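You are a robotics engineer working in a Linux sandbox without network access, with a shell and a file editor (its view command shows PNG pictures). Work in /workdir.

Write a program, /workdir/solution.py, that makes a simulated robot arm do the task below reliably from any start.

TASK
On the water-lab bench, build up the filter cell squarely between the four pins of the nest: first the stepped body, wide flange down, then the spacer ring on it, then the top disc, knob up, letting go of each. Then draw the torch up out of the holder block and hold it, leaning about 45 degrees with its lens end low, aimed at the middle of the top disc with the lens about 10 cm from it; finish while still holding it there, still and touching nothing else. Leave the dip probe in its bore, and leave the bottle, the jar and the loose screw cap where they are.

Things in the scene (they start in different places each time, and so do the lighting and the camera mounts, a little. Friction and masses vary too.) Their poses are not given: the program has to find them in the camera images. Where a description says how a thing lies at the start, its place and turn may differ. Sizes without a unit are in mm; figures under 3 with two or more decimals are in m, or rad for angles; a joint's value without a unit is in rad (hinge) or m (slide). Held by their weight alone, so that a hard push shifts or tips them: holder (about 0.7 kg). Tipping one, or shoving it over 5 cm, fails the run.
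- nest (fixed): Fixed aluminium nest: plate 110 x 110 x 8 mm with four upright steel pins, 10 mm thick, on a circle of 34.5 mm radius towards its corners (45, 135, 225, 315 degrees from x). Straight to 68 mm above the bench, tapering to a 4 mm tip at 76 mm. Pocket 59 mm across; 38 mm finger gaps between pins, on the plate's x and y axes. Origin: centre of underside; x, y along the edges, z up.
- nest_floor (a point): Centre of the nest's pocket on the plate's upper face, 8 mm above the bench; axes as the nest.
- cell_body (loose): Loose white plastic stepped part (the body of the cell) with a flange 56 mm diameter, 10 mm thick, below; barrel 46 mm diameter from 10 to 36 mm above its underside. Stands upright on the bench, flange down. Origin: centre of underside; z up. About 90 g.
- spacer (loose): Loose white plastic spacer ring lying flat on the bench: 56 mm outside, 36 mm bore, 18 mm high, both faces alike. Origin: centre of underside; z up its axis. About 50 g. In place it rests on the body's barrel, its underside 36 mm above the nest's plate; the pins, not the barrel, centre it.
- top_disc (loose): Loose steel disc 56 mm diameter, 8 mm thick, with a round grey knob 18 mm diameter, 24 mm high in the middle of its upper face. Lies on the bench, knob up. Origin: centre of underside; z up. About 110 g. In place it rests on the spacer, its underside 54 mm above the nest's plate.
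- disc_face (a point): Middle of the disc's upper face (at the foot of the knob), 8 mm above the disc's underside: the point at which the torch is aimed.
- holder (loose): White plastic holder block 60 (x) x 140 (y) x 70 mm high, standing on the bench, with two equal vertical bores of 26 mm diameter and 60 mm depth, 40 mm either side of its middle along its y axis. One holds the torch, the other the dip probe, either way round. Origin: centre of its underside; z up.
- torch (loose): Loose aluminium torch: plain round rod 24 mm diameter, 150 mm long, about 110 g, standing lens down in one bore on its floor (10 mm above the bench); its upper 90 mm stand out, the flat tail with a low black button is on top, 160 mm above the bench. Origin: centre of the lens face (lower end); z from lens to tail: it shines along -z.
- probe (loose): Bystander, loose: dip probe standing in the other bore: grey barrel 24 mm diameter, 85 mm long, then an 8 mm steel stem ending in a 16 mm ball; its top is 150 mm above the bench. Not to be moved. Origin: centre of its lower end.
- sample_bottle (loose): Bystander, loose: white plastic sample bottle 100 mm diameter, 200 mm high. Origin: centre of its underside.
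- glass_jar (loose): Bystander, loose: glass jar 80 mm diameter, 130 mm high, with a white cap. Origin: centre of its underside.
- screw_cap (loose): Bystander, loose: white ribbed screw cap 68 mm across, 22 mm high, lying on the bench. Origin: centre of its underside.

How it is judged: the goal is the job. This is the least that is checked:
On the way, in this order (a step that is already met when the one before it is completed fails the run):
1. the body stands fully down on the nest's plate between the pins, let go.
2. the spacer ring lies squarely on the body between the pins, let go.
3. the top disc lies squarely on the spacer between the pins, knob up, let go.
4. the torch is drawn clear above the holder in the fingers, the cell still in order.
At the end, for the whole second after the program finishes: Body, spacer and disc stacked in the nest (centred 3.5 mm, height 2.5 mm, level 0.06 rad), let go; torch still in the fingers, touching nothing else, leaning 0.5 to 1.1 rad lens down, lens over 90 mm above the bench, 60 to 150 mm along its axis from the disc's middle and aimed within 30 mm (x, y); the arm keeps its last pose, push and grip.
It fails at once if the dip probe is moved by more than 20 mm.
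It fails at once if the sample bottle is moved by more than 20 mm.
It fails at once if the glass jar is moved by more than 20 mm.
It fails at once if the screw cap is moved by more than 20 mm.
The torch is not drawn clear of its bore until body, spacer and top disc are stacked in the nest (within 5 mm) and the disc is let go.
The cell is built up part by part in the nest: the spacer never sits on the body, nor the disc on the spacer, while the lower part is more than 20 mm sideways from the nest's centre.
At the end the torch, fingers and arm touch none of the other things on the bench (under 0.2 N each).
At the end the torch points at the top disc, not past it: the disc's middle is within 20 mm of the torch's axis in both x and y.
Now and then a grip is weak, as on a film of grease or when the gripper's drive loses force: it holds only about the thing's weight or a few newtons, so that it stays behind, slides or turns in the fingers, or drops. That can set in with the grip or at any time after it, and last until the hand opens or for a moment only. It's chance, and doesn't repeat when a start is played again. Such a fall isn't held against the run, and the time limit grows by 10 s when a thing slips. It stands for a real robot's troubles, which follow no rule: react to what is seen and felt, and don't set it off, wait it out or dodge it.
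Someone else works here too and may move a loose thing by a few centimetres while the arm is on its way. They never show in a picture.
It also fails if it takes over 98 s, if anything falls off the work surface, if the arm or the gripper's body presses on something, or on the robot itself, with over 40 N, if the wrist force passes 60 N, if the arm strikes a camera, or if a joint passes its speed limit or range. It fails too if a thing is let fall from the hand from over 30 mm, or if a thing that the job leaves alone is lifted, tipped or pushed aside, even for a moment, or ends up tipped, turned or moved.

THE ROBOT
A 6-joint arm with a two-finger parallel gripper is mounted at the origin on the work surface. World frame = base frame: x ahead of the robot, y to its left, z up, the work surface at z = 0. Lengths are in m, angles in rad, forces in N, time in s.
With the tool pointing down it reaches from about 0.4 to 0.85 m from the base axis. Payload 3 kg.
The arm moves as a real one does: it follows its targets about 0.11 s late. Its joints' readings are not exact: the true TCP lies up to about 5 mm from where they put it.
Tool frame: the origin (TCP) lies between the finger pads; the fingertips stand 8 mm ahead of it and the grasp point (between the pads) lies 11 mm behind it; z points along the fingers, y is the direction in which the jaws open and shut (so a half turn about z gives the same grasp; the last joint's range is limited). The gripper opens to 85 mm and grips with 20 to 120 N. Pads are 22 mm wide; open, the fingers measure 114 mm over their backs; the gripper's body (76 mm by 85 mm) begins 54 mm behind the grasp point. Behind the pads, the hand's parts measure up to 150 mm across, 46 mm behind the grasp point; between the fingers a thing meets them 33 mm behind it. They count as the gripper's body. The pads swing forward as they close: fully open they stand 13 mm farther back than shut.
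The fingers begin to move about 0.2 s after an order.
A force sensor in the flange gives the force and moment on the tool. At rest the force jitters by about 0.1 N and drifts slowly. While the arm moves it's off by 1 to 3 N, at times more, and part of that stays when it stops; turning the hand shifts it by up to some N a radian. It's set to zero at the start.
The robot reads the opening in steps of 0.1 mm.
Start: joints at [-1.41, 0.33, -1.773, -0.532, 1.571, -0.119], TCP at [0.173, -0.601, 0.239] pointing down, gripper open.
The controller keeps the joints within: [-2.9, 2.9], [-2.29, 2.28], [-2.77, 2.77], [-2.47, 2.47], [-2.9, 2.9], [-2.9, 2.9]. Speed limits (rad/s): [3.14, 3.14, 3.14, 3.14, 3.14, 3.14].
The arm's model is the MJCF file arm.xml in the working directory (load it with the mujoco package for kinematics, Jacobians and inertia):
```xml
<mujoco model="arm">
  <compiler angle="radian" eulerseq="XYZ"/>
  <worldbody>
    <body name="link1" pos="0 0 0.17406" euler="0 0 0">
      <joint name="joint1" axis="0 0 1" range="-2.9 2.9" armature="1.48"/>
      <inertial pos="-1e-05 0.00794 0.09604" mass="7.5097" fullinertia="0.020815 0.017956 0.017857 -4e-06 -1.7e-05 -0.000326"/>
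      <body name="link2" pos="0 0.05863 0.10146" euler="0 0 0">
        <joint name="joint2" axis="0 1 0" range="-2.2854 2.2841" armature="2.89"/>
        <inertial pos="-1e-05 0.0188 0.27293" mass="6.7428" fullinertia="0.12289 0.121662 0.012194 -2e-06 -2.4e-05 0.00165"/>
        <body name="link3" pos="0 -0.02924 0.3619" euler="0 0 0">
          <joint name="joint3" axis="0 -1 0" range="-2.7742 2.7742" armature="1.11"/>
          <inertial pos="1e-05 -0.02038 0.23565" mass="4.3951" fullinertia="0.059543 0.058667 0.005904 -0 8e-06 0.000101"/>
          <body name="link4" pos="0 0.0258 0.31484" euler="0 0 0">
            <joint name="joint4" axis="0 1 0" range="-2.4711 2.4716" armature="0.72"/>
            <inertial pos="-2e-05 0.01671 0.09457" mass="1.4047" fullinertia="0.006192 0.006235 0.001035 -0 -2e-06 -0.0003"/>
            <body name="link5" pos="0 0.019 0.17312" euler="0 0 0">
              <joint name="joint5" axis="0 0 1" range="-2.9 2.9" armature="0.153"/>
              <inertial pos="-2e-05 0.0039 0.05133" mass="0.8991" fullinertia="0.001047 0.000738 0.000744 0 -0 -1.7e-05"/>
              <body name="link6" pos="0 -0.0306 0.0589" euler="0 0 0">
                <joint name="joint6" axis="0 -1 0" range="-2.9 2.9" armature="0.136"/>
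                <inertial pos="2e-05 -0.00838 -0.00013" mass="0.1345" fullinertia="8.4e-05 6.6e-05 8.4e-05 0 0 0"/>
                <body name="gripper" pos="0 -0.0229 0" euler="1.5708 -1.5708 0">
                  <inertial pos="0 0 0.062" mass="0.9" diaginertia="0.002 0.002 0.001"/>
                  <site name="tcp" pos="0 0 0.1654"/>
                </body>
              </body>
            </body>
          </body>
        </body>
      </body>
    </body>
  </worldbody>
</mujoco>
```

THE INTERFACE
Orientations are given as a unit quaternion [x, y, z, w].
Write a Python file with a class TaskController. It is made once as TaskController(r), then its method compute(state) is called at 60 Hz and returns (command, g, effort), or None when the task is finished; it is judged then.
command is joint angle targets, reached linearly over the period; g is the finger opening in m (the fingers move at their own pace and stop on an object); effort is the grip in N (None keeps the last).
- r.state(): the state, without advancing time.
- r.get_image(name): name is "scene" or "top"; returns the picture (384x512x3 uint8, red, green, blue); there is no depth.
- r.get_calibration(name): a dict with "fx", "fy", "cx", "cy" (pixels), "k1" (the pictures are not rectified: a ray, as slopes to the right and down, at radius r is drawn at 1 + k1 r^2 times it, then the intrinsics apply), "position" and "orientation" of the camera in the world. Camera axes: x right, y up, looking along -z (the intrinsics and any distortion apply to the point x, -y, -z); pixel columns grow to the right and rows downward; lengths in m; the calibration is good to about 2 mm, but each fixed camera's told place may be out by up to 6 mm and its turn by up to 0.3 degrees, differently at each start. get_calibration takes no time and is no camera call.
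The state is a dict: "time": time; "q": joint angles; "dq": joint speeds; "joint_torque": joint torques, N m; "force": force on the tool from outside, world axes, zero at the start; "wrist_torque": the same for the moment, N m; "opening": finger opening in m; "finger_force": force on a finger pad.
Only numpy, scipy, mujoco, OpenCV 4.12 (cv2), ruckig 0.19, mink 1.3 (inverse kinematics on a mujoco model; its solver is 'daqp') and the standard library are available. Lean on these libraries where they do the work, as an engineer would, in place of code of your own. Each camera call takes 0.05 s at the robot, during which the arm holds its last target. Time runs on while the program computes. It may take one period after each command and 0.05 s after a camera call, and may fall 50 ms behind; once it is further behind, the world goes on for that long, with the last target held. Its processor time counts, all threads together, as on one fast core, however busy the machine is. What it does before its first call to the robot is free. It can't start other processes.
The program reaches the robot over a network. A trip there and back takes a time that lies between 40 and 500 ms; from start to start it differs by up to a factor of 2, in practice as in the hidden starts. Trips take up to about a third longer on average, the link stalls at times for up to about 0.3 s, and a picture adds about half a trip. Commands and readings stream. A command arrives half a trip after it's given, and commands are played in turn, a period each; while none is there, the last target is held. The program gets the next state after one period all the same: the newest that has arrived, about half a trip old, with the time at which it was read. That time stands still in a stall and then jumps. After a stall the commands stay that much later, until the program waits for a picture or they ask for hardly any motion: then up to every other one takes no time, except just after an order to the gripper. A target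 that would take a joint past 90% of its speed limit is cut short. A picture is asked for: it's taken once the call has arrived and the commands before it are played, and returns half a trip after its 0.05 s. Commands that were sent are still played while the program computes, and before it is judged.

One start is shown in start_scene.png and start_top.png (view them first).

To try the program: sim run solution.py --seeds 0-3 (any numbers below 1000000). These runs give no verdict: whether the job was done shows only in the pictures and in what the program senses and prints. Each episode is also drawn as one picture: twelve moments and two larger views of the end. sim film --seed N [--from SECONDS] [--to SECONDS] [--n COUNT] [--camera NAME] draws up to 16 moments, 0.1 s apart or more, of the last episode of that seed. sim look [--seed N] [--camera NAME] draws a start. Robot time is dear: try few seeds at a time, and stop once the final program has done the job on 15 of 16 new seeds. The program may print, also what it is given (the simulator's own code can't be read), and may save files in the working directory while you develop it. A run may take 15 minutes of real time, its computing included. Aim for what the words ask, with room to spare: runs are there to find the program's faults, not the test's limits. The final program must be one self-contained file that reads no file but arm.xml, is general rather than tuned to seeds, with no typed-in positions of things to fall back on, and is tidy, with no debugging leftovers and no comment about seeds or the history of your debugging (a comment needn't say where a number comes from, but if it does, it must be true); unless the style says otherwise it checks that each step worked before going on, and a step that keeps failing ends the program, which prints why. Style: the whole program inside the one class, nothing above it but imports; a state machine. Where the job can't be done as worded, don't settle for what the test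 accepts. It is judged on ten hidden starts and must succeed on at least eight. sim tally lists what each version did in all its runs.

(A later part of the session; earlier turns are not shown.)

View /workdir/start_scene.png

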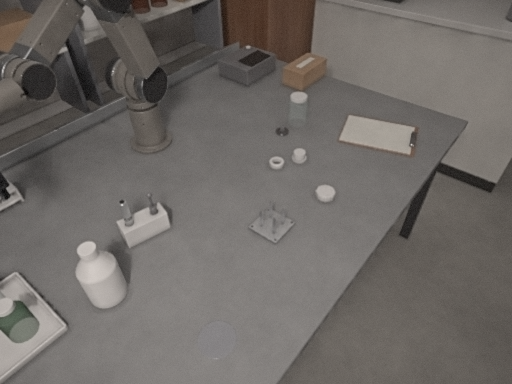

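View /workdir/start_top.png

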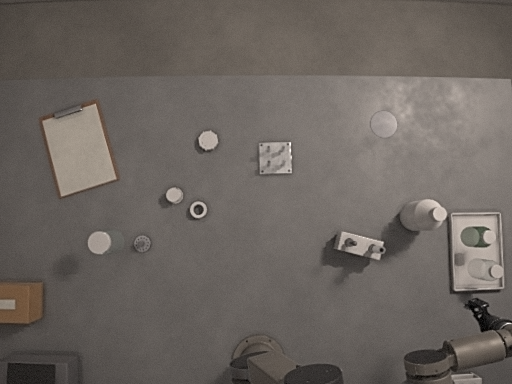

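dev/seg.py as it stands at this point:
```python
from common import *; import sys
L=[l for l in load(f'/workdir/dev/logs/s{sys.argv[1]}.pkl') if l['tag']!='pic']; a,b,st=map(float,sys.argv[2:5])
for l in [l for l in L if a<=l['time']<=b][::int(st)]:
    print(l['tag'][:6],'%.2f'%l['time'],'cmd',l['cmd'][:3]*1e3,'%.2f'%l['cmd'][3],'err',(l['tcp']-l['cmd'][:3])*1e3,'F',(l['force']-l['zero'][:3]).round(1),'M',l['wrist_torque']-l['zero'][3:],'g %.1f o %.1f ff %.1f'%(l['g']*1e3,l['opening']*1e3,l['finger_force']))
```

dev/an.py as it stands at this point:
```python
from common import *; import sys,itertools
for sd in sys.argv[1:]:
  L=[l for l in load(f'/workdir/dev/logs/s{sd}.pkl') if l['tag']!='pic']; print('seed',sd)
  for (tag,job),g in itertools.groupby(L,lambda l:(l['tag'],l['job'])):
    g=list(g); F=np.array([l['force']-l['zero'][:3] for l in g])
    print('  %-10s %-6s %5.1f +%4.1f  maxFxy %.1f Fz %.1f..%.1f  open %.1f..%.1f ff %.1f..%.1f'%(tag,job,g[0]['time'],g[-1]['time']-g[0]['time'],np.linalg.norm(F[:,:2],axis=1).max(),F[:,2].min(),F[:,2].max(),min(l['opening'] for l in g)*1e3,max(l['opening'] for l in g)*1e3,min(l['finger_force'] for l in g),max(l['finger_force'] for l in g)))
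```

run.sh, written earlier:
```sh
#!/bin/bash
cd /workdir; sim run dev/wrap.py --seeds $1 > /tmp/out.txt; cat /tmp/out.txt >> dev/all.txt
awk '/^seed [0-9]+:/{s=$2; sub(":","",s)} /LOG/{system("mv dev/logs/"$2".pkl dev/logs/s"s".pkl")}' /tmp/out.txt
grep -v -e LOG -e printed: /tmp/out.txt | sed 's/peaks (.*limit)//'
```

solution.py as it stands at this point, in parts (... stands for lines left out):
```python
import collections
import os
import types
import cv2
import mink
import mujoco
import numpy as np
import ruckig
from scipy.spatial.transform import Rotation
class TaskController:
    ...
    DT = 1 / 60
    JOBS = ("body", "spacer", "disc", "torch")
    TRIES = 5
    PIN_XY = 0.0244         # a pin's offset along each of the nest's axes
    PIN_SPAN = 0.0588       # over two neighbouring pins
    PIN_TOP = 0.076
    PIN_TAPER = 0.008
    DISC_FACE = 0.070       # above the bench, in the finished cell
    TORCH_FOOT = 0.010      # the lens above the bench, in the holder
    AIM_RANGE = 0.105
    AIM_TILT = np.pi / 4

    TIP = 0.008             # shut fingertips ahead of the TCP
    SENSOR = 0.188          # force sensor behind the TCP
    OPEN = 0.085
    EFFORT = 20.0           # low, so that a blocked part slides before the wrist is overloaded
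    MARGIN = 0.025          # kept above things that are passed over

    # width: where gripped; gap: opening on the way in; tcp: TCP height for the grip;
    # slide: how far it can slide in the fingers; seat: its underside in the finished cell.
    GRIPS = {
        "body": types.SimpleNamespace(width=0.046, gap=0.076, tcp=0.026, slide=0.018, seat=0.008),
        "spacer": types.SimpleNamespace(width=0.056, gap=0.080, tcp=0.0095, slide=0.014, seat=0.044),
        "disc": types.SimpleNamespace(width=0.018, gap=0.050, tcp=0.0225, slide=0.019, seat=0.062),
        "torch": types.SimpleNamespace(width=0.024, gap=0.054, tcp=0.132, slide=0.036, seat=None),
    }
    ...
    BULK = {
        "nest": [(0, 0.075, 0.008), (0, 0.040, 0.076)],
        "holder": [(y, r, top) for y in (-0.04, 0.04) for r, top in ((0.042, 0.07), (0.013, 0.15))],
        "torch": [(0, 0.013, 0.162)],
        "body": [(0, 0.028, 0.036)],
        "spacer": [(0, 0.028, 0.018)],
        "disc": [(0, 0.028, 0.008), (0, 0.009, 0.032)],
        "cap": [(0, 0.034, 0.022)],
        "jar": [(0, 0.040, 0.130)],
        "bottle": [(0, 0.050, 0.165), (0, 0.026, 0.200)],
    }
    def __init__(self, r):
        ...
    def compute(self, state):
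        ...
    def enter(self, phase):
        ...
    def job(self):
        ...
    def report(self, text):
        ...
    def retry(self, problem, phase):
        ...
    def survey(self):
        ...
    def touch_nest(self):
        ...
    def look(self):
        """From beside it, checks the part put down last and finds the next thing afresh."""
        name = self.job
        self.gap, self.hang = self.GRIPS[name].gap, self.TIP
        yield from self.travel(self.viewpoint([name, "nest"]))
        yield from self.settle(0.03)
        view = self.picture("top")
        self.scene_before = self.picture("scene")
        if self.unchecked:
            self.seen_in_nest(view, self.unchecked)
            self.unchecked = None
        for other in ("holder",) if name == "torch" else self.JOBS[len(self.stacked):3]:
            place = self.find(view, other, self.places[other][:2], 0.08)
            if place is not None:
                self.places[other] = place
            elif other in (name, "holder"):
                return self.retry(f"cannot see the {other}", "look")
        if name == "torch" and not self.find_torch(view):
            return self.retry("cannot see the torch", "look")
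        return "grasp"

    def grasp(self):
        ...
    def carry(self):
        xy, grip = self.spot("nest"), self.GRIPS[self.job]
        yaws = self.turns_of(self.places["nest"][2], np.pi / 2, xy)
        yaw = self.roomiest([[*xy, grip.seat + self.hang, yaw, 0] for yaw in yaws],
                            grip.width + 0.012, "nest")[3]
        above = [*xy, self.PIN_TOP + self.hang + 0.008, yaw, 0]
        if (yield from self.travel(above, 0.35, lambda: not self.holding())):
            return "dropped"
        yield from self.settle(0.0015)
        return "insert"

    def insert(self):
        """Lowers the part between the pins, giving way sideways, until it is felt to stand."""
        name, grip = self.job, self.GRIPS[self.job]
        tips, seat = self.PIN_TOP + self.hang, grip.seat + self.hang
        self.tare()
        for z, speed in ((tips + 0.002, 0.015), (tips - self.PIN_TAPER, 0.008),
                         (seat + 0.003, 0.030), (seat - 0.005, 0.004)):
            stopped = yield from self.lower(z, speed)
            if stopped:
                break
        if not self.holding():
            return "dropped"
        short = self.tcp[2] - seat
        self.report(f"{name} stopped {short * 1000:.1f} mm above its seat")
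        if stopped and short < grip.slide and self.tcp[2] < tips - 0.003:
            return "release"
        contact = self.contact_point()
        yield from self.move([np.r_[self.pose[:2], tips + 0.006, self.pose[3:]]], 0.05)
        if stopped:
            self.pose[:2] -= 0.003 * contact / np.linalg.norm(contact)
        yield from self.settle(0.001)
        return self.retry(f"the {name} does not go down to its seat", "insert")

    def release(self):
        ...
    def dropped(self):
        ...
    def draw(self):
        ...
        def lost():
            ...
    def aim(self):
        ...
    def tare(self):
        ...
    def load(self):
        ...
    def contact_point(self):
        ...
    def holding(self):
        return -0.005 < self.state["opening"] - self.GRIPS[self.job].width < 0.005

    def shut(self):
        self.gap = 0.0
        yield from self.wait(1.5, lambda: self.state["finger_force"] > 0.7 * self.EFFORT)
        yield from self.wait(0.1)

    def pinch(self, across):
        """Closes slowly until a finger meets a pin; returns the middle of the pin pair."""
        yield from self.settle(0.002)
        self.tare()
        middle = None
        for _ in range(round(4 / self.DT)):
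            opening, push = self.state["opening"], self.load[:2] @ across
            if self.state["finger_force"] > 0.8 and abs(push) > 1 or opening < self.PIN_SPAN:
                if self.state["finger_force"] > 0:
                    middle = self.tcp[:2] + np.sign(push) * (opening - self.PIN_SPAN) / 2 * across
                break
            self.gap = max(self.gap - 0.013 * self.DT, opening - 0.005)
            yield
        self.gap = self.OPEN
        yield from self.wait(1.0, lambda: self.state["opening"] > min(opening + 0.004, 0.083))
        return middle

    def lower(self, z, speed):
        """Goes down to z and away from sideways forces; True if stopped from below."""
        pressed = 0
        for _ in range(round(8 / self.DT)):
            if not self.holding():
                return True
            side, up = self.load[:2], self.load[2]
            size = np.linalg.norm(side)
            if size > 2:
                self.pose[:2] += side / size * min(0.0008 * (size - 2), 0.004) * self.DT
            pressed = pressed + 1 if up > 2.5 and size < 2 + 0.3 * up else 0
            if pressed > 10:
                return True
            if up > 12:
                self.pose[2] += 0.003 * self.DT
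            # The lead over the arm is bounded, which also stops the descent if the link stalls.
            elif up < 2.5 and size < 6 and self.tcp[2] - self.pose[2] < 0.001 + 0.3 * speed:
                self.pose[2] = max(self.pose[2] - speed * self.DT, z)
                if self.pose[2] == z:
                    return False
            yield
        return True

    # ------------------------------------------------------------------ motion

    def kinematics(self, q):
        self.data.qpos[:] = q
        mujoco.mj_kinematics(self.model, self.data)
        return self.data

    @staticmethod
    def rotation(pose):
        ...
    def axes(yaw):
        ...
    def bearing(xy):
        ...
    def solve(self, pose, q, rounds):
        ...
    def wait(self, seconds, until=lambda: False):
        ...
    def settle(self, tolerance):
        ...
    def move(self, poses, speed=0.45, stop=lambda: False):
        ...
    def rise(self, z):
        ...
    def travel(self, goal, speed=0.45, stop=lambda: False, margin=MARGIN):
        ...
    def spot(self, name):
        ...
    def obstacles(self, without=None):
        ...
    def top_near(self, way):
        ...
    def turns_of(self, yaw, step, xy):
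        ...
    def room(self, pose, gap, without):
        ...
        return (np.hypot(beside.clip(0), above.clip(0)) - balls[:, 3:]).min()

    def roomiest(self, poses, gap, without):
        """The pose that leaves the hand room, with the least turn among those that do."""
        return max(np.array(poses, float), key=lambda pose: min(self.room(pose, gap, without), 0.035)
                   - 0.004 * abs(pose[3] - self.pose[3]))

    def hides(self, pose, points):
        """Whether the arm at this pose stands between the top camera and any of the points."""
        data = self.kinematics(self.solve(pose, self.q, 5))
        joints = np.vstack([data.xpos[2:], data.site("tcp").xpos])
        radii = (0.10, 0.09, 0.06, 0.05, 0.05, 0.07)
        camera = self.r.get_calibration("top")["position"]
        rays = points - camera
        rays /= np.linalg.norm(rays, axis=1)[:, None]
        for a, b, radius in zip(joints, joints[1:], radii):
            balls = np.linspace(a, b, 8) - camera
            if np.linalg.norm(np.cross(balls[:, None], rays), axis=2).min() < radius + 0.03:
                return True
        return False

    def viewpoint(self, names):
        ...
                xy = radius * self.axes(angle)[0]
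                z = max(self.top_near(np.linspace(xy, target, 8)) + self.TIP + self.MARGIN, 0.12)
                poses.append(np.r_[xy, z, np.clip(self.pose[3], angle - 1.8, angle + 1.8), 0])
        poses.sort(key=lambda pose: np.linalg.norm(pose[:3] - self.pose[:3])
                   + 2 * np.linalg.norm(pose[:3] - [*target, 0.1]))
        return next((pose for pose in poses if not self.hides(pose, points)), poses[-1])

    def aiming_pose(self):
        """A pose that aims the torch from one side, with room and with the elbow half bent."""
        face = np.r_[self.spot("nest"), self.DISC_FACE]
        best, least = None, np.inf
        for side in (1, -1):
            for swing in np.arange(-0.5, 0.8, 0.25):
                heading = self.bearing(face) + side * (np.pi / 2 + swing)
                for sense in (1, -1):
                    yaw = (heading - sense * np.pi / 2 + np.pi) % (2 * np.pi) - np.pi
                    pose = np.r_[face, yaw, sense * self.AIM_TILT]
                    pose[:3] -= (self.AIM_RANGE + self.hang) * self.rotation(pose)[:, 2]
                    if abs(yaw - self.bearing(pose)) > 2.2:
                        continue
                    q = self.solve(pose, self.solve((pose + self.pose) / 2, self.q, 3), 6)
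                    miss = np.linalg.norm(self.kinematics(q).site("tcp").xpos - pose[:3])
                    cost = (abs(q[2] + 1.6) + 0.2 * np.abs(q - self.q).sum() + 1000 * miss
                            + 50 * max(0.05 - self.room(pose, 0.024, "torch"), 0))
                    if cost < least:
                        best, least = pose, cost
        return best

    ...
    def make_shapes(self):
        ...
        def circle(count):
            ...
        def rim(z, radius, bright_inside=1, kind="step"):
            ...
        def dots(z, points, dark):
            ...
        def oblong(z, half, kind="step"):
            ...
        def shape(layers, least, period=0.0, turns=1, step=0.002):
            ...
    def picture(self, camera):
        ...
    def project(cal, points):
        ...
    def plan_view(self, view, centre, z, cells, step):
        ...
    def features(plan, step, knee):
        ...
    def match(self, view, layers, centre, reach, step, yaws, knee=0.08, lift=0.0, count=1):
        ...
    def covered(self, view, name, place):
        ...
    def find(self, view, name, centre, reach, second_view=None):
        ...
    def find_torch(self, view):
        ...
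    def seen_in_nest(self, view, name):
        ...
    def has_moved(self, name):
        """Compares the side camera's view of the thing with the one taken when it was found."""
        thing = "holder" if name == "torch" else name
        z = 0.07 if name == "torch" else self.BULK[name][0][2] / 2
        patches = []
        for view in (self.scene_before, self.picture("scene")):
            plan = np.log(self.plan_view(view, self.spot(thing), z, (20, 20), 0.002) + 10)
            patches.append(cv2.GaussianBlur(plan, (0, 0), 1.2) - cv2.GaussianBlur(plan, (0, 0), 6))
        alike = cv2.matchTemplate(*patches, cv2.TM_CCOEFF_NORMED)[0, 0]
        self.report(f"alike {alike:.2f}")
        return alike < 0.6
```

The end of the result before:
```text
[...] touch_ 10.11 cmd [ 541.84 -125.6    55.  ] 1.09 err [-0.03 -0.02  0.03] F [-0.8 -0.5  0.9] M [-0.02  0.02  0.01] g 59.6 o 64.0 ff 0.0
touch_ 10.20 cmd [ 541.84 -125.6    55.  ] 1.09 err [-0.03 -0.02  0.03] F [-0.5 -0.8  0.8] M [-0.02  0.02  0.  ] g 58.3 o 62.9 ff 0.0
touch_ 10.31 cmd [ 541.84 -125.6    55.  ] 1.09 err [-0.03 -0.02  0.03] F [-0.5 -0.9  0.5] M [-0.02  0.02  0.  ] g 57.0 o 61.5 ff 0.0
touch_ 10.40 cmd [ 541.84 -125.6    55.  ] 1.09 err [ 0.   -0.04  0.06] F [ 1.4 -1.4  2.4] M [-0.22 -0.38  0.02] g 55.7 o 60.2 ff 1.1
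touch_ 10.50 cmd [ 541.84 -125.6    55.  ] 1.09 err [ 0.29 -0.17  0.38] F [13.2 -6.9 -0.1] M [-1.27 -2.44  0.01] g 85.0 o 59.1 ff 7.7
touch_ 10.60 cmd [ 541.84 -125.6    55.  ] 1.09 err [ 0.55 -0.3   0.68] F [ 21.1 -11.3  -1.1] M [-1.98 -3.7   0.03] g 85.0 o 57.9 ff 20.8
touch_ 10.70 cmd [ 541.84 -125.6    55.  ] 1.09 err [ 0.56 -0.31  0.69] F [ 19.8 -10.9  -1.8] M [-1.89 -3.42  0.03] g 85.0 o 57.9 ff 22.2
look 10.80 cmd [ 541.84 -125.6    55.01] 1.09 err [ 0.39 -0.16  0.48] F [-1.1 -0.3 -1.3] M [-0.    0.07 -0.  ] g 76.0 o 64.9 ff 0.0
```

```bash
cd /workdir; python - <<'E'
s=open('solution.py').read()
a=s.index("    def pinch(self"); b=s.index("    # ------------------------------------------------------------------ motion")
s=s[:a]+'''    def pinch(self, across):
        """Closes slowly until a finger meets a pin; returns the middle of the pin pair."""
        yield from self.settle(0.002)
        self.tare()
        for _ in range(round(4 / self.DT)):
            if self.state["finger_force"] > 0.2 or self.state["opening"] < self.PIN_SPAN - 0.002:
                break
            self.gap = max(self.gap - 0.013 * self.DT, self.state["opening"] - 0.005)
            yield
        touched = self.state["finger_force"] > 0.2
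        # The fingers obey late, so they press on for a moment: that shows which one touched.
        self.gap = self.OPEN
        yield from self.wait(0.4, lambda: self.state["finger_force"] > 2)
        spare = (self.state["opening"] - self.PIN_SPAN) / 2
        middle = self.tcp[:2] + np.sign(self.load[:2] @ across) * spare * across
        yield from self.wait(1.0, lambda: self.state["opening"] > self.OPEN - 0.01
                             and self.state["finger_force"] < 0.2)
        return middle if touched else None

    def lower(self, z, speed, limit):
        """Goes down to z, giving way sideways; True if `limit` newtons from below stop it."""
        pressed = 0
        for _ in range(round(8 / self.DT)):
            if not self.holding():
                return True
            side, up = self.load[:2], self.load[2]
            size = np.linalg.norm(side)
            # Targets lead the arm only a little: its joints stick, and the link may stall.
            lead = self.pose[:3] - self.tcp
            if size > 3 and lead[:2] @ side / size < min(0.0002 * size, 0.002):
                self.pose[:2] += side / size * 0.005 * self.DT
            blocked = up > limit + 0.6 * size
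            pressed = pressed + 1 if blocked else 0
            if pressed > 5:
                return True
            if not blocked and up < 12 and size < 15 and -lead[2] < 0.001 + 0.25 * speed:
                self.pose[2] = max(self.pose[2] - speed * self.DT, z)
                if self.pose[2] == z:
                    return False
            yield
        return True

'''+s[b:]
s=s.replace('''        for z, speed in ((tips + 0.002, 0.015), (tips - self.PIN_TAPER, 0.008),
                         (seat + 0.003, 0.030), (seat - 0.005, 0.004)):
            stopped = yield from self.lower(z, speed)
            if stopped:
                break
''','''        for z, speed, limit in ((tips + 0.002, 0.015, 5), (tips - self.PIN_TAPER, 0.008, 5),
                                (seat + grip.slide, 0.030, 5), (seat + 0.0015, 0.012, 5),
                                (seat - 0.005, 0.003, 2.5)):
            stopped = z < self.pose[2] and (yield from self.lower(z, speed, limit))
            if stopped:
                break
''')
s=s.replace("self.PIN_TOP + self.hang + 0.008, yaw","self.PIN_TOP + self.hang + 0.012, yaw")
a=s.index("    def hides(self"); b=s.index("    def aiming_pose")
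s=s[:a]+'''    def hides(self, pose, sights):
        """Whether the arm at this pose blocks any of the lines of sight (camera, point)."""
        data = self.kinematics(self.solve(pose, self.q, 5))
        joints = np.vstack([data.xpos[2:], data.site("tcp").xpos])
        balls = np.linspace(joints[:-1], joints[1:], 8)
        radii = np.array([0.10, 0.09, 0.06, 0.05, 0.05, 0.06])
        for camera, point in sights:
            ray = (point - camera) / np.linalg.norm(point - camera)
            if (np.linalg.norm(np.cross(balls - camera, ray), axis=2) < radii + 0.04).any():
                return True
        return False

    def viewpoint(self, name):
        """A hand pose near the thing that hides neither it nor the nest from the cameras."""
        top, side = (self.r.get_calibration(camera)["position"] for camera in ("top", "scene"))
        target, poses = self.spot(name), []
        sights = [(top, np.r_[self.spot("nest"), 0.05])]
        for thing in (name, "holder") if name == "torch" else (name,):
            point = np.r_[self.spot(thing), self.BULK[thing][0][2]]
            sights += [(top, point), (side, point)]
        for radius in np.linalg.norm(target) + np.array([-0.2, -0.1, 0.0]):
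            for angle in self.bearing(target) + np.arange(-1.0, 1.01, 0.1):
                xy = np.clip(radius, 0.42, 0.7) * self.axes(angle)[0]
                z = max(self.top_near(np.linspace(xy, target, 8)) + self.TIP + self.MARGIN, 0.14)
                poses.append(np.r_[xy, z, np.clip(self.pose[3], angle - 1.8, angle + 1.8), 0])
        poses.sort(key=lambda pose: np.linalg.norm(pose[:3] - self.pose[:3])
                   + 2 * np.linalg.norm(pose[:3] - [*target, 0.1]))
        return next((pose for pose in poses if not self.hides(pose, sights)), poses[-1])

'''+s[b:]
s=s.replace('self.viewpoint([name, "nest"])','self.viewpoint(name)')
s=s.replace('''            patches.append(cv2.GaussianBlur(plan, (0, 0), 1.2) - cv2.GaussianBlur(plan, (0, 0), 6))
''','''            detail = cv2.GaussianBlur(plan, (0, 0), 1.2) - cv2.GaussianBlur(plan, (0, 0), 6)
            patches.append(detail * np.outer(*[np.hanning(41) ** 0.5] * 2).astype(np.float32))
''')
open('solution.py','w').write(s)
E
cat > dev/fric.py <<'E'
exec(open('/workdir/dev/wrap.py').read())
W=TaskController
class TaskController(W):
    def carry(s):
        s.tare(); out=[]; z0=s.pose[2]
        for k in range(int(60*2.0)):
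            s.pose[2]-=.0025/60; yield
            if k%8==0: out.append('%.1f:%.0f'%((z0-s.tcp[2])*1e3,s.load[2]))
            if np.linalg.norm(s.load[:3])>42: break
        yield from s.wait(.4)
        print(s.job,' '.join(out),s.load[:3])
        return (yield from super().carry())
E
sim run dev/fric.py --seeds 2
```

```text
seed 2: ran (70.2 s, 0.57 s of it while the program computed)
  peaks (forces smoothed over 0.04 s; joint_speed as a share of its limit): {'wrist_N': 49.22, 'joint_speed': 0.46}; upsets: ['cell_body was moved 19 mm at 14.9 s']
  printed:
    LOG 636069
     12.7 s  nest felt [-0.7  3.2] mm from where it is seen
     15.3 s  alike -0.17
     15.3 s  the body seems to have been moved; trying again
     17.5 s  alike 0.96
    body -0.3:-2 -0.3:-2 -0.2:10 -0.2:14 -0.2:18 -0.1:23 -0.1:27 -0.1:32 -0.0:36 0.1:36 [-8.52213857 -2.29058555 43.34825415]
     29.6 s  body stopped -0.3 mm above its seat
     31.8 s  body in nest [-2. -2.] 0.80
     33.3 s  alike 0.99
    spacer -0.3:-1 -0.3:-1 -0.3:-1 -0.2:6 -0.1:11 -0.2:11 -0.1:12 -0.1:15 -0.0:19 -0.1:18 -0.0:23 0.0:25 0.0:28 0.0:27 0.2:29 [-7.3441531  -2.74740768 36.01365305]
     44.7 s  spacer stopped -0.1 mm above its seat
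     47.0 s  spacer in nest [ 0. -1.] 0.96
     48.2 s  alike 0.95
    disc -0.0:1 -0.0:1 -0.0:-1 0.0:7 0.0:7 0.1:12 0.1:16 0.1:19 0.2:23 0.2:27 0.2:31 0.3:35 0.3:39 [-9.51613691  0.8414976  43.4653116 ]
     57.5 s  disc stopped -0.0 mm above its seat
     59.9 s  disc in nest [ 0. -4.] 0.58
     61.0 s  alike 0.98
     68.8 s  the cell is built and the torch is aimed
seed 2 drawn, picture: /workdir/pics/film_29_2.png
1 run
```

```bash
cd /workdir; mv dev/logs/636069.pkl dev/logs/s2.pkl; python - <<'E'
s=open('solution.py').read()
s=s.replace('''            if pressed > 5:
                return True
            if not blocked and up < 12 and size < 15 and -lead[2] < 0.001 + 0.25 * speed:''','''            if blocked:
                self.pose[2] = max(self.pose[2], self.tcp[2] - 0.0003)
                if pressed > 4:
                    return True
            elif up < 12 and size < 15 and -lead[2] < 0.0008 + 0.22 * speed:''')
s=s.replace("(seat + 0.0015, 0.012, 5)","(seat + 0.001, 0.010, 4)").replace("(tips + 0.002, 0.015, 5)","(tips + 0.001, 0.012, 5)")
s=s.replace("EFFORT = 20.0           # low, so that a blocked part slides before the wrist is overloaded","EFFORT = 20.0")
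open('solution.py','w').write(s)
E
python dev/seg.py 2 14.1 15.4 6 2>/dev/null || (cd dev; python seg.py 2 14.1 15.4 6); dev/run.sh 3-10
```

```text
grasp 14.38 cmd [462.39 117.72 139.99] 1.16 err [-0.06 -0.55 -0.58] F [0.1 0.3 0.2] M [ 0.01  0.02 -0.  ] g 76.0 o 76.0 ff 0.0
grasp 14.50 cmd [463.08 121.96 139.32] 1.17 err [-0.72 -4.79  0.35] F [ 0.1 -0.  -0. ] M [ 0.01  0.01 -0.  ] g 76.0 o 76.0 ff 0.0
grasp 14.58 cmd [465.78 138.46 136.7 ] 1.17 err [ -3.37 -21.23   3.06] F [ 0.2  0.1 -0. ] M [-0.03 -0.01  0.01] g 76.0 o 76.0 ff 0.0
grasp 14.69 cmd [470.69 168.58 131.93] 1.18 err [ -9.   -47.44   7.96] F [ 1.  -1.   1.9] M [-0.06 -0.05 -0.01] g 76.0 o 76.0 ff 0.0
grasp 14.80 cmd [477.27 208.91 125.55] 1.19 err [-13.91 -71.69  11.62] F [-1.1 -1.4  0.4] M [-0.08  0.01 -0.01] g 76.0 o 76.0 ff 0.0
grasp 14.90 cmd [483.86 249.31 119.15] 1.21 err [-15.44 -84.03  13.85] F [-0.4 -1.   0.2] M [-0.06  0.02  0.  ] g 76.0 o 76.0 ff 0.0
grasp 15.00 cmd [488.81 279.61 114.35] 1.22 err [-13.29 -76.41  13.39] F [-1.  -0.3  0.2] M [-0.02  0.   -0.01] g 76.0 o 76.0 ff 0.0
grasp 15.09 cmd [491.53 296.29 111.7 ] 1.22 err [ -8.5  -56.52  12.19] F [-1.4  1.6  1.1] M [ 0.06 -0.04 -0.02] g 76.0 o 76.0 ff 0.0
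grasp 15.20 cmd [492.24 300.66 111.01] 1.22 err [ -4.24 -26.56   7.34] F [ 0.7  2.5 -0.7] M [ 0.09  0.   -0.01] g 76.0 o 76.0 ff 0.0
look 15.30 cmd [492.25 300.73 111.  ] 1.22 err [-1.63 -8.18  4.32] F [-0.2  1.8  0.6] M [ 0.09  0.   -0.  ] g 76.0 o 76.0 ff 0.0
seed 3: ran (57.47 s, 0.55 s of it while the program computed)
  : {'wrist_N': 40.7, 'joint_speed': 0.48}; upsets: ['cell_body was moved 25 mm at 2.8 s']
     10.9 s  nest felt [2.5 8. ] mm from where it is seen
     13.5 s  alike 0.99
     23.7 s  body stopped -0.1 mm above its seat
     26.0 s  body in nest [-2.  1.] 0.86
     27.2 s  alike 1.00
     35.4 s  spacer stopped -0.1 mm above its seat
     37.4 s  spacer in nest [-2. -1.] 0.95
     38.8 s  alike 0.99
     45.6 s  disc stopped 0.1 mm above its seat
     48.0 s  disc in nest [-1.  0.] 0.71
     49.2 s  alike 0.98
     56.1 s  the cell is built and the torch is aimed
seed 4: ran (60.56 s, 0.42 s of it while the program computed)
  : {'wrist_N': 43.43, 'joint_speed': 0.46}
     11.9 s  nest felt [4.2 2.8] mm from where it is seen
     14.5 s  alike 0.94
     24.0 s  body stopped 6.3 mm above its seat
     26.1 s  body in nest [-3. -1.] 0.78
     27.4 s  alike 0.99
     35.8 s  spacer stopped 0.1 mm above its seat
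     37.9 s  spacer in nest [-1.  2.] 0.91
     39.7 s  alike 0.96
     48.1 s  disc stopped 0.1 mm above its seat
     49.9 s  disc in nest [0. 0.] 0.63
     51.4 s  alike 1.00
     59.1 s  the cell is built and the torch is aimed
seed 5: ran (63.59 s, 0.28 s of it while the program computed)
  : {'wrist_N': 16.5, 'joint_speed': 0.46}
     12.7 s  nest felt [1.4 5.6] mm from where it is seen
     15.7 s  alike 1.00
     25.9 s  body stopped 0.1 mm above its seat
     28.3 s  body in nest [-1.  1.] 0.86
     29.8 s  alike 1.00
     39.0 s  spacer stopped 0.2 mm above its seat
     41.0 s  spacer in nest [-2. -1.] 0.95
     42.4 s  alike 1.00
     50.6 s  disc stopped -0.0 mm above its seat
     52.4 s  disc in nest [ 0. -1.] 0.62
     53.7 s  alike 0.95
     62.2 s  the cell is built and the torch is aimed
seed 6: ran (59.7 s, 0.54 s of it while the program computed)
  : {'wrist_N': 50.96, 'joint_speed': 0.46}
     12.0 s  nest felt [2.1 5.5] mm from where it is seen
     14.6 s  alike 0.98
     24.0 s  body stopped 4.6 mm above its seat
     26.2 s  body in nest [-1.  1.] 0.87
     27.5 s  alike 0.99
     35.9 s  spacer stopped 0.0 mm above its seat
     38.0 s  spacer in nest [-1.  0.] 0.86
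     39.3 s  alike 0.96
     46.8 s  disc stopped 0.1 mm above its seat
     49.4 s  disc in nest [1. 0.] 0.67
     50.7 s  alike 0.93
     58.3 s  the cell is built and the torch is aimed
seed 7: ran (65.33 s, 0.42 s of it while the program computed)
  : {'wrist_N': 26.3, 'joint_speed': 0.46}
     11.1 s  nest felt [2.2 5.2] mm from where it is seen
     13.8 s  alike 1.00
     23.8 s  body stopped -0.0 mm above its seat
     26.0 s  body in nest [0. 0.] 0.92
     27.3 s  alike 0.89
     30.4 s  the spacer slipped from the fingers; trying again
     32.4 s  alike 0.98
     41.7 s  spacer stopped -1.4 mm above its seat
     43.8 s  spacer in nest [-1.  1.] 0.95
     45.2 s  alike 0.98
     52.8 s  disc stopped 0.1 mm above its seat
     55.0 s  disc in nest [-1. -1.] 0.74
     56.4 s  alike 1.00
     64.0 s  the cell is built and the torch is aimed
seed 8: ran (63.68 s, 0.3 s of it while the program computed)
  : {'wrist_N': 33.56, 'joint_speed': 0.46}; upsets: ['cell_body was moved 16 mm at 12.9 s']
     10.6 s  nest felt [2.5 7.4] mm from where it is seen
     13.3 s  alike 0.26
     13.3 s  the body seems to have been moved; trying again
     15.3 s  alike 0.92
     25.6 s  body stopped -0.0 mm above its seat
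     27.9 s  body in nest [-2. -1.] 0.87
     29.1 s  alike 0.99
     36.8 s  spacer stopped 0.6 mm above its seat
     38.7 s  spacer in nest [0. 0.] 0.91
     40.0 s  alike 0.98
     43.0 s  the disc slipped from the fingers; trying again
     44.8 s  alike 0.93
     52.0 s  disc stopped 0.2 mm above its seat
     53.9 s  disc in nest [-1. -1.] 0.69
     55.3 s  alike 0.99
     62.3 s  the cell is built and the torch is aimed
seed 9: ran (59.3 s, 0.47 s of it while the program computed)
  : {'wrist_N': 43.29, 'joint_speed': 0.5}; upsets: ['cell_body was moved 22 mm at 12.7 s']
     11.6 s  nest felt [-3.1 -0.1] mm from where it is seen
     14.2 s  alike 0.89
     23.9 s  body stopped -0.1 mm above its seat
     26.6 s  body in nest [-1. -1.] 0.82
     28.2 s  alike 0.97
     37.4 s  spacer stopped 0.1 mm above its seat
     39.6 s  spacer in nest [-4.  0.] 0.82
     40.7 s  alike 0.98
     48.0 s  disc stopped 0.0 mm above its seat
     49.8 s  disc in nest [-1.  0.] 0.73
     51.0 s  alike 0.97
     57.9 s  the cell is built and the torch is aimed
seed 10: ran (70.17 s, 0.35 s of it while the program computed)
  : {'wrist_N': 42.84, 'joint_speed': 0.46}
     12.8 s  nest felt [5.6 0.3] mm from where it is seen
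     16.1 s  alike 0.99
     27.9 s  body stopped -1.8 mm above its seat
     30.0 s  body in nest [0. 0.] 0.87
     31.3 s  alike 0.99
     40.9 s  spacer stopped -4.4 mm above its seat
     42.1 s  the spacer does not go down to its seat; trying again
     47.5 s  spacer stopped -4.5 mm above its seat
     48.8 s  the spacer does not go down to its seat; trying again
     54.4 s  spacer stopped -4.6 mm above its seat
     55.6 s  the spacer does not go down to its seat; trying again
     61.0 s  spacer stopped -4.4 mm above its seat
     62.2 s  the spacer does not go down to its seat; trying again
     67.6 s  spacer stopped -4.5 mm above its seat
     68.8 s  giving up: the spacer does not go down to its seat
seed 3 drawn, picture: /workdir/pics/film_37_3.png
seed 4 drawn, picture: /workdir/pics/film_37_4.png
seed 5 drawn, picture: /workdir/pics/film_37_5.png
seed 6 drawn, picture: /workdir/pics/film_37_6.png
seed 7 drawn, picture: /workdir/pics/film_37_7.png
seed 8 drawn, picture: /workdir/pics/film_37_8.png
seed 9 drawn, picture: /workdir/pics/film_37_9.png
seed 10 drawn, picture: /workdir/pics/film_37_10.png
8 run
```

```bash
cd /workdir/dev; python an.py 3 4 6 7 8 9 10 | grep -v -e look -e survey -e done
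```

View /workdir/pics/film_37_10.png

```text
seed 3
  touch_nest body     0.0 +10.9  maxFxy 44.2 Fz -12.9..19.4  open 61.5..85.3 ff 0.0..22.5
  grasp      body    12.3 + 3.6  maxFxy 2.5 Fz -1.4..1.7  open 45.2..76.0 ff 0.0..20.5
  carry      body    15.9 + 1.9  maxFxy 3.7 Fz -3.9..1.9  open 45.2..45.2 ff 20.4..20.9
  insert     body    17.7 + 6.0  maxFxy 2.7 Fz -1.0..7.1  open 45.2..45.2 ff 20.8..21.4
  release    body    23.7 + 1.2  maxFxy 3.1 Fz -0.7..10.6  open 45.2..60.1 ff 0.0..21.7
  grasp      spacer  26.0 + 3.0  maxFxy 5.7 Fz -0.6..16.2  open 55.7..79.9 ff 0.0..20.8
  carry      spacer  29.0 + 2.2  maxFxy 2.2 Fz -1.6..4.5  open 55.7..55.7 ff 20.7..21.4
  insert     spacer  31.2 + 4.1  maxFxy 11.5 Fz -0.6..12.5  open 55.7..55.7 ff 21.4..22.2
  release    spacer  35.4 + 1.0  maxFxy 5.4 Fz -0.7..22.2  open 55.7..70.0 ff 0.0..22.8
  grasp      disc    37.4 + 3.3  maxFxy 5.2 Fz -0.7..2.8  open 16.9..50.0 ff 0.0..21.9
  carry      disc    40.6 + 1.7  maxFxy 2.7 Fz -3.4..8.7  open 16.9..16.9 ff 21.5..22.3
  insert     disc    42.3 + 3.2  maxFxy 1.4 Fz -0.0..5.7  open 16.9..16.9 ff 21.5..22.0
  release    disc    45.6 + 0.9  maxFxy 2.8 Fz 0.6..10.3  open 16.9..31.9 ff 0.0..22.4
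  grasp      torch   48.0 + 3.4  maxFxy 2.3 Fz -1.1..2.5  open 23.4..54.0 ff 0.0..21.7
  draw       torch   51.4 + 2.3  maxFxy 2.4 Fz -3.2..0.1  open 23.4..23.4 ff 21.4..21.7
  aim        torch   53.7 + 2.0  maxFxy 1.5 Fz -3.3..2.3  open 23.4..23.4 ff 21.5..21.6
seed 4
  touch_nest body     0.0 +11.9  maxFxy 46.9 Fz -16.3..13.4  open 60.2..85.3 ff 0.0..22.4
  grasp      body    13.1 + 3.8  maxFxy 3.2 Fz -1.1..13.6  open 45.2..76.0 ff 0.0..21.4
  carry      body    16.9 + 1.9  maxFxy 3.4 Fz -2.6..3.2  open 45.2..45.2 ff 20.2..20.8
  insert     body    18.8 + 5.2  maxFxy 2.8 Fz -1.2..13.3  open 44.7..45.7 ff 5.4..25.1
  release    body    24.0 + 1.1  maxFxy 5.4 Fz -1.1..27.3  open 44.7..60.1 ff 0.0..25.8
  grasp      spacer  26.1 + 3.2  maxFxy 2.8 Fz -1.1..8.1  open 55.1..79.9 ff 0.0..20.9
  carry      spacer  29.3 + 1.8  maxFxy 2.9 Fz -2.4..3.3  open 55.0..55.1 ff 20.8..21.4
  insert     spacer  31.1 + 4.7  maxFxy 1.1 Fz -0.6..5.9  open 55.0..55.0 ff 21.4..21.8
  release    spacer  35.8 + 1.1  maxFxy 2.2 Fz -0.5..10.2  open 55.0..70.0 ff 0.0..22.1
  grasp      disc    37.9 + 4.1  maxFxy 4.7 Fz -1.0..3.1  open 16.9..50.0 ff 0.0..21.8
  carry      disc    42.0 + 2.6  maxFxy 2.7 Fz -3.1..1.7  open 16.9..16.9 ff 21.6..21.6
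  insert     disc    44.6 + 3.5  maxFxy 1.4 Fz -0.8..6.5  open 16.9..16.9 ff 21.6..22.1
  release    disc    48.1 + 0.9  maxFxy 2.8 Fz -0.7..11.5  open 16.9..31.9 ff 0.0..22.6
  grasp      torch   49.9 + 3.6  maxFxy 6.2 Fz -1.3..2.3  open 23.4..54.0 ff 0.0..21.7
  draw       torch   53.5 + 2.3  maxFxy 3.8 Fz -4.6..3.4  open 23.4..23.4 ff 19.6..21.3
  aim        torch   55.8 + 2.9  maxFxy 4.7 Fz -7.0..-0.8  open 23.4..23.4 ff 20.2..20.4
seed 6
  touch_nest body     0.0 +12.0  maxFxy 50.0 Fz -18.8..13.0  open 57.9..85.3 ff 0.0..24.9
  grasp      body    13.4 + 3.6  maxFxy 3.9 Fz -2.0..14.0  open 45.2..76.0 ff 0.0..21.4
  carry      body    17.0 + 1.7  maxFxy 3.2 Fz -3.9..2.2  open 44.9..45.7 ff 3.7..24.3
  insert     body    18.6 + 5.3  maxFxy 3.3 Fz -0.2..13.9  open 44.9..44.9 ff 24.1..25.3
  release    body    24.0 + 1.1  maxFxy 6.0 Fz -0.6..25.2  open 44.9..60.1 ff 0.0..26.2
  grasp      spacer  26.2 + 3.1  maxFxy 6.5 Fz -0.8..18.8  open 54.4..79.9 ff 0.0..21.3
  carry      spacer  29.3 + 2.2  maxFxy 2.9 Fz -3.1..2.2  open 54.4..54.4 ff 21.2..21.3
  insert     spacer  31.5 + 4.4  maxFxy 1.5 Fz -0.5..5.5  open 54.4..54.4 ff 21.3..21.7
  release    spacer  35.9 + 1.0  maxFxy 2.6 Fz -1.1..8.7  open 54.4..70.0 ff 0.0..22.0
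  grasp      disc    38.0 + 3.5  maxFxy 4.8 Fz -1.4..6.6  open 16.9..50.0 ff 0.0..22.2
  carry      disc    41.5 + 1.8  maxFxy 2.7 Fz -3.7..6.3  open 16.9..16.9 ff 21.5..22.2
  insert     disc    43.3 + 3.4  maxFxy 1.8 Fz -0.4..6.4  open 16.9..16.9 ff 21.5..22.0
  release    disc    46.8 + 0.8  maxFxy 2.7 Fz -0.2..9.5  open 16.9..31.9 ff 0.0..22.3
  grasp      torch   49.4 + 3.5  maxFxy 2.9 Fz -1.9..3.3  open 23.4..54.0 ff 0.0..21.9
  draw       torch   52.9 + 2.3  maxFxy 3.0 Fz -3.5..-0.4  open 23.4..23.4 ff 21.2..21.9
  aim        torch   55.2 + 2.7  maxFxy 5.6 Fz -3.2..2.9  open 23.4..23.4 ff 21.4..21.6
seed 7
  touch_nest body     0.0 +11.1  maxFxy 27.8 Fz -5.5..12.0  open 57.9..85.3 ff 0.0..22.6
  grasp      body    12.4 + 3.5  maxFxy 3.8 Fz -1.7..10.7  open 45.2..76.0 ff 0.0..21.7
  carry      body    15.9 + 1.9  maxFxy 2.9 Fz -3.2..3.9  open 45.2..45.2 ff 20.6..20.7
  insert     body    17.8 + 6.0  maxFxy 2.6 Fz -0.5..4.0  open 45.2..45.2 ff 20.7..21.1
  release    body    23.8 + 1.2  maxFxy 2.1 Fz -0.6..8.7  open 45.2..60.1 ff 0.0..21.5
  grasp      spacer  26.0 + 3.2  maxFxy 6.4 Fz -1.6..18.1  open 55.4..79.9 ff 0.0..20.8
  carry      spacer  29.2 + 0.7  maxFxy 2.2 Fz -2.0..3.7  open 10.1..55.4 ff 0.0..22.7
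  dropped    spacer  29.9 + 0.5  maxFxy 1.7 Fz 0.3..2.3  open 0.0..29.5 ff 0.0..0.0
  grasp      spacer  31.2 + 3.0  maxFxy 5.5 Fz -0.7..13.8  open 54.1..79.9 ff 0.0..22.3
  carry      spacer  34.2 + 2.4  maxFxy 3.8 Fz -3.0..2.2  open 54.1..54.2 ff 15.9..22.1
  insert     spacer  36.6 + 5.0  maxFxy 1.4 Fz -0.2..3.1  open 54.2..54.2 ff 15.9..16.1
  release    spacer  41.7 + 1.1  maxFxy 1.2 Fz -1.5..3.1  open 54.2..70.0 ff 0.0..15.9
  grasp      disc    43.8 + 3.2  maxFxy 3.1 Fz -0.9..3.7  open 16.9..50.0 ff 0.0..21.9
  carry      disc    47.1 + 2.4  maxFxy 3.5 Fz -3.7..12.2  open 16.9..16.9 ff 21.5..22.6
  insert     disc    49.5 + 3.3  maxFxy 2.2 Fz -0.9..6.3  open 16.9..16.9 ff 21.5..22.2
  release    disc    52.8 + 0.8  maxFxy 3.1 Fz -0.2..9.0  open 16.9..31.9 ff 0.0..22.4
  grasp      torch   55.0 + 3.3  maxFxy 3.9 Fz -1.7..2.1  open 23.4..54.0 ff 0.0..22.1
  draw       torch   58.4 + 2.1  maxFxy 2.4 Fz -3.8..0.6  open 23.4..23.4 ff 19.6..20.5
  aim        torch   60.5 + 3.1  maxFxy 2.2 Fz -3.2..1.7  open 23.4..23.4 ff 20.1..20.4
seed 8
  touch_nest body     0.0 +10.6  maxFxy 37.5 Fz -9.7..16.3  open 64.6..85.3 ff 0.0..18.6
  grasp      body    12.0 + 1.3  maxFxy 2.8 Fz -1.1..1.3  open 76.0..76.0 ff 0.0..0.0
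  grasp      body    14.2 + 3.2  maxFxy 3.5 Fz -1.0..14.7  open 45.2..76.0 ff 0.0..21.5
  carry      body    17.4 + 2.3  maxFxy 3.2 Fz -3.1..5.3  open 45.2..45.2 ff 20.0..20.9
  insert     body    19.7 + 5.9  maxFxy 11.0 Fz -0.7..14.0  open 45.2..45.2 ff 20.9..22.1
  release    body    25.6 + 1.1  maxFxy 4.1 Fz -0.7..18.3  open 45.2..60.1 ff 0.0..22.4
  grasp      spacer  27.9 + 3.1  maxFxy 5.6 Fz -1.0..17.5  open 55.2..79.9 ff 0.0..20.9
  carry      spacer  31.0 + 1.7  maxFxy 3.1 Fz -2.8..2.9  open 54.0..55.2 ff 12.7..27.4
  insert     spacer  32.8 + 4.1  maxFxy 1.1 Fz -0.8..5.0  open 54.0..54.0 ff 27.3..27.9
  release    spacer  36.8 + 1.0  maxFxy 2.1 Fz -1.2..8.4  open 54.0..70.0 ff 0.0..28.1
  grasp      disc    38.7 + 3.1  maxFxy 3.3 Fz -1.5..7.5  open 16.9..50.0 ff 0.0..22.2
  carry      disc    41.8 + 0.7  maxFxy 2.5 Fz -2.8..7.6  open 0.0..17.8 ff 0.0..22.2
  dropped    disc    42.5 + 0.5  maxFxy 2.3 Fz -0.3..1.8  open 0.0..30.8 ff 0.0..0.0
  grasp      disc    43.7 + 3.1  maxFxy 2.5 Fz -1.3..8.7  open 16.9..50.0 ff 0.0..21.9
  carry      disc    46.8 + 1.8  maxFxy 3.8 Fz -4.3..0.8  open 16.9..16.9 ff 21.5..21.7
  insert     disc    48.6 + 3.3  maxFxy 1.3 Fz -0.5..4.5  open 16.9..16.9 ff 21.5..21.9
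  release    disc    52.0 + 0.8  maxFxy 2.0 Fz -0.4..8.4  open 16.9..31.9 ff 0.0..22.2
  grasp      torch   53.9 + 3.5  maxFxy 4.0 Fz -0.6..2.6  open 23.4..54.0 ff 0.0..20.5
  draw       torch   57.4 + 2.3  maxFxy 3.4 Fz -3.5..0.1  open 23.4..23.4 ff 19.6..20.5
  aim        torch   59.7 + 2.3  maxFxy 2.6 Fz -5.9..0.9  open 23.4..23.4 ff 20.3..20.5
seed 9
  touch_nest body     0.0 +11.6  maxFxy 30.7 Fz -2.4..31.2  open 58.1..85.3 ff 0.0..16.8
  grasp      body    13.1 + 3.3  maxFxy 2.4 Fz -1.1..6.4  open 45.2..76.0 ff 0.0..20.7
  carry      body    16.4 + 1.8  maxFxy 5.0 Fz -3.5..1.3  open 45.2..45.2 ff 20.6..20.7
  insert     body    18.2 + 5.7  maxFxy 10.3 Fz -0.7..12.7  open 45.2..45.2 ff 20.7..21.8
  release    body    23.9 + 1.1  maxFxy 4.0 Fz -0.8..19.2  open 45.2..60.1 ff 0.0..22.3
  grasp      spacer  26.6 + 3.6  maxFxy 2.9 Fz -1.4..11.9  open 55.8..79.9 ff 0.0..20.4
  carry      spacer  30.2 + 2.7  maxFxy 3.2 Fz -2.5..4.8  open 55.7..55.8 ff 20.4..21.6
  insert     spacer  32.9 + 4.5  maxFxy 2.3 Fz -0.9..7.1  open 55.7..55.7 ff 21.4..21.8
  release    spacer  37.4 + 1.0  maxFxy 3.5 Fz -1.0..11.2  open 55.7..70.0 ff 0.0..22.1
  grasp      disc    39.6 + 3.2  maxFxy 3.6 Fz -0.5..9.1  open 16.9..50.0 ff 0.0..21.8
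  carry      disc    42.8 + 2.0  maxFxy 2.5 Fz -3.1..2.3  open 16.9..16.9 ff 21.5..21.6
  insert     disc    44.8 + 3.2  maxFxy 1.4 Fz -0.3..5.3  open 16.9..16.9 ff 21.6..21.9
  release    disc    48.0 + 0.8  maxFxy 2.2 Fz -0.6..8.0  open 16.9..31.9 ff 0.0..22.2
  grasp      torch   49.8 + 3.2  maxFxy 2.7 Fz -1.5..2.0  open 23.4..54.0 ff 0.0..20.2
  draw       torch   53.0 + 2.3  maxFxy 3.2 Fz -3.6..0.1  open 23.4..23.4 ff 19.6..20.3
  aim        torch   55.3 + 2.1  maxFxy 2.3 Fz -2.4..3.0  open 23.4..23.4 ff 20.3..20.5
seed 10
  touch_nest body     0.0 +12.8  maxFxy 47.5 Fz -16.4..19.1  open 58.6..85.3 ff 0.0..23.4
  grasp      body    14.5 + 3.7  maxFxy 2.4 Fz -1.2..10.5  open 45.2..76.0 ff 0.0..21.9
  carry      body    18.3 + 2.9  maxFxy 2.5 Fz -4.0..2.0  open 45.2..45.2 ff 19.2..20.6
  insert     body    21.1 + 6.7  maxFxy 1.2 Fz -1.0..3.2  open 45.2..45.3 ff 19.2..19.4
  release    body    27.9 + 1.2  maxFxy 1.4 Fz -1.4..3.0  open 45.3..60.1 ff 0.0..19.2
  grasp      spacer  30.0 + 3.2  maxFxy 3.6 Fz -1.2..8.9  open 55.8..79.9 ff 0.0..20.8
  carry      spacer  33.2 + 1.9  maxFxy 3.1 Fz -2.5..3.9  open 55.8..56.4 ff 9.9..21.3
  insert     spacer  35.1 +33.7  maxFxy 1.4 Fz -1.7..2.1  open 54.4..56.4 ff 1.1..10.6
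  failed     spacer  68.8 + 0.0  maxFxy 0.5 Fz -0.2..-0.2  open 54.4..54.4 ff 10.0..10.0
```

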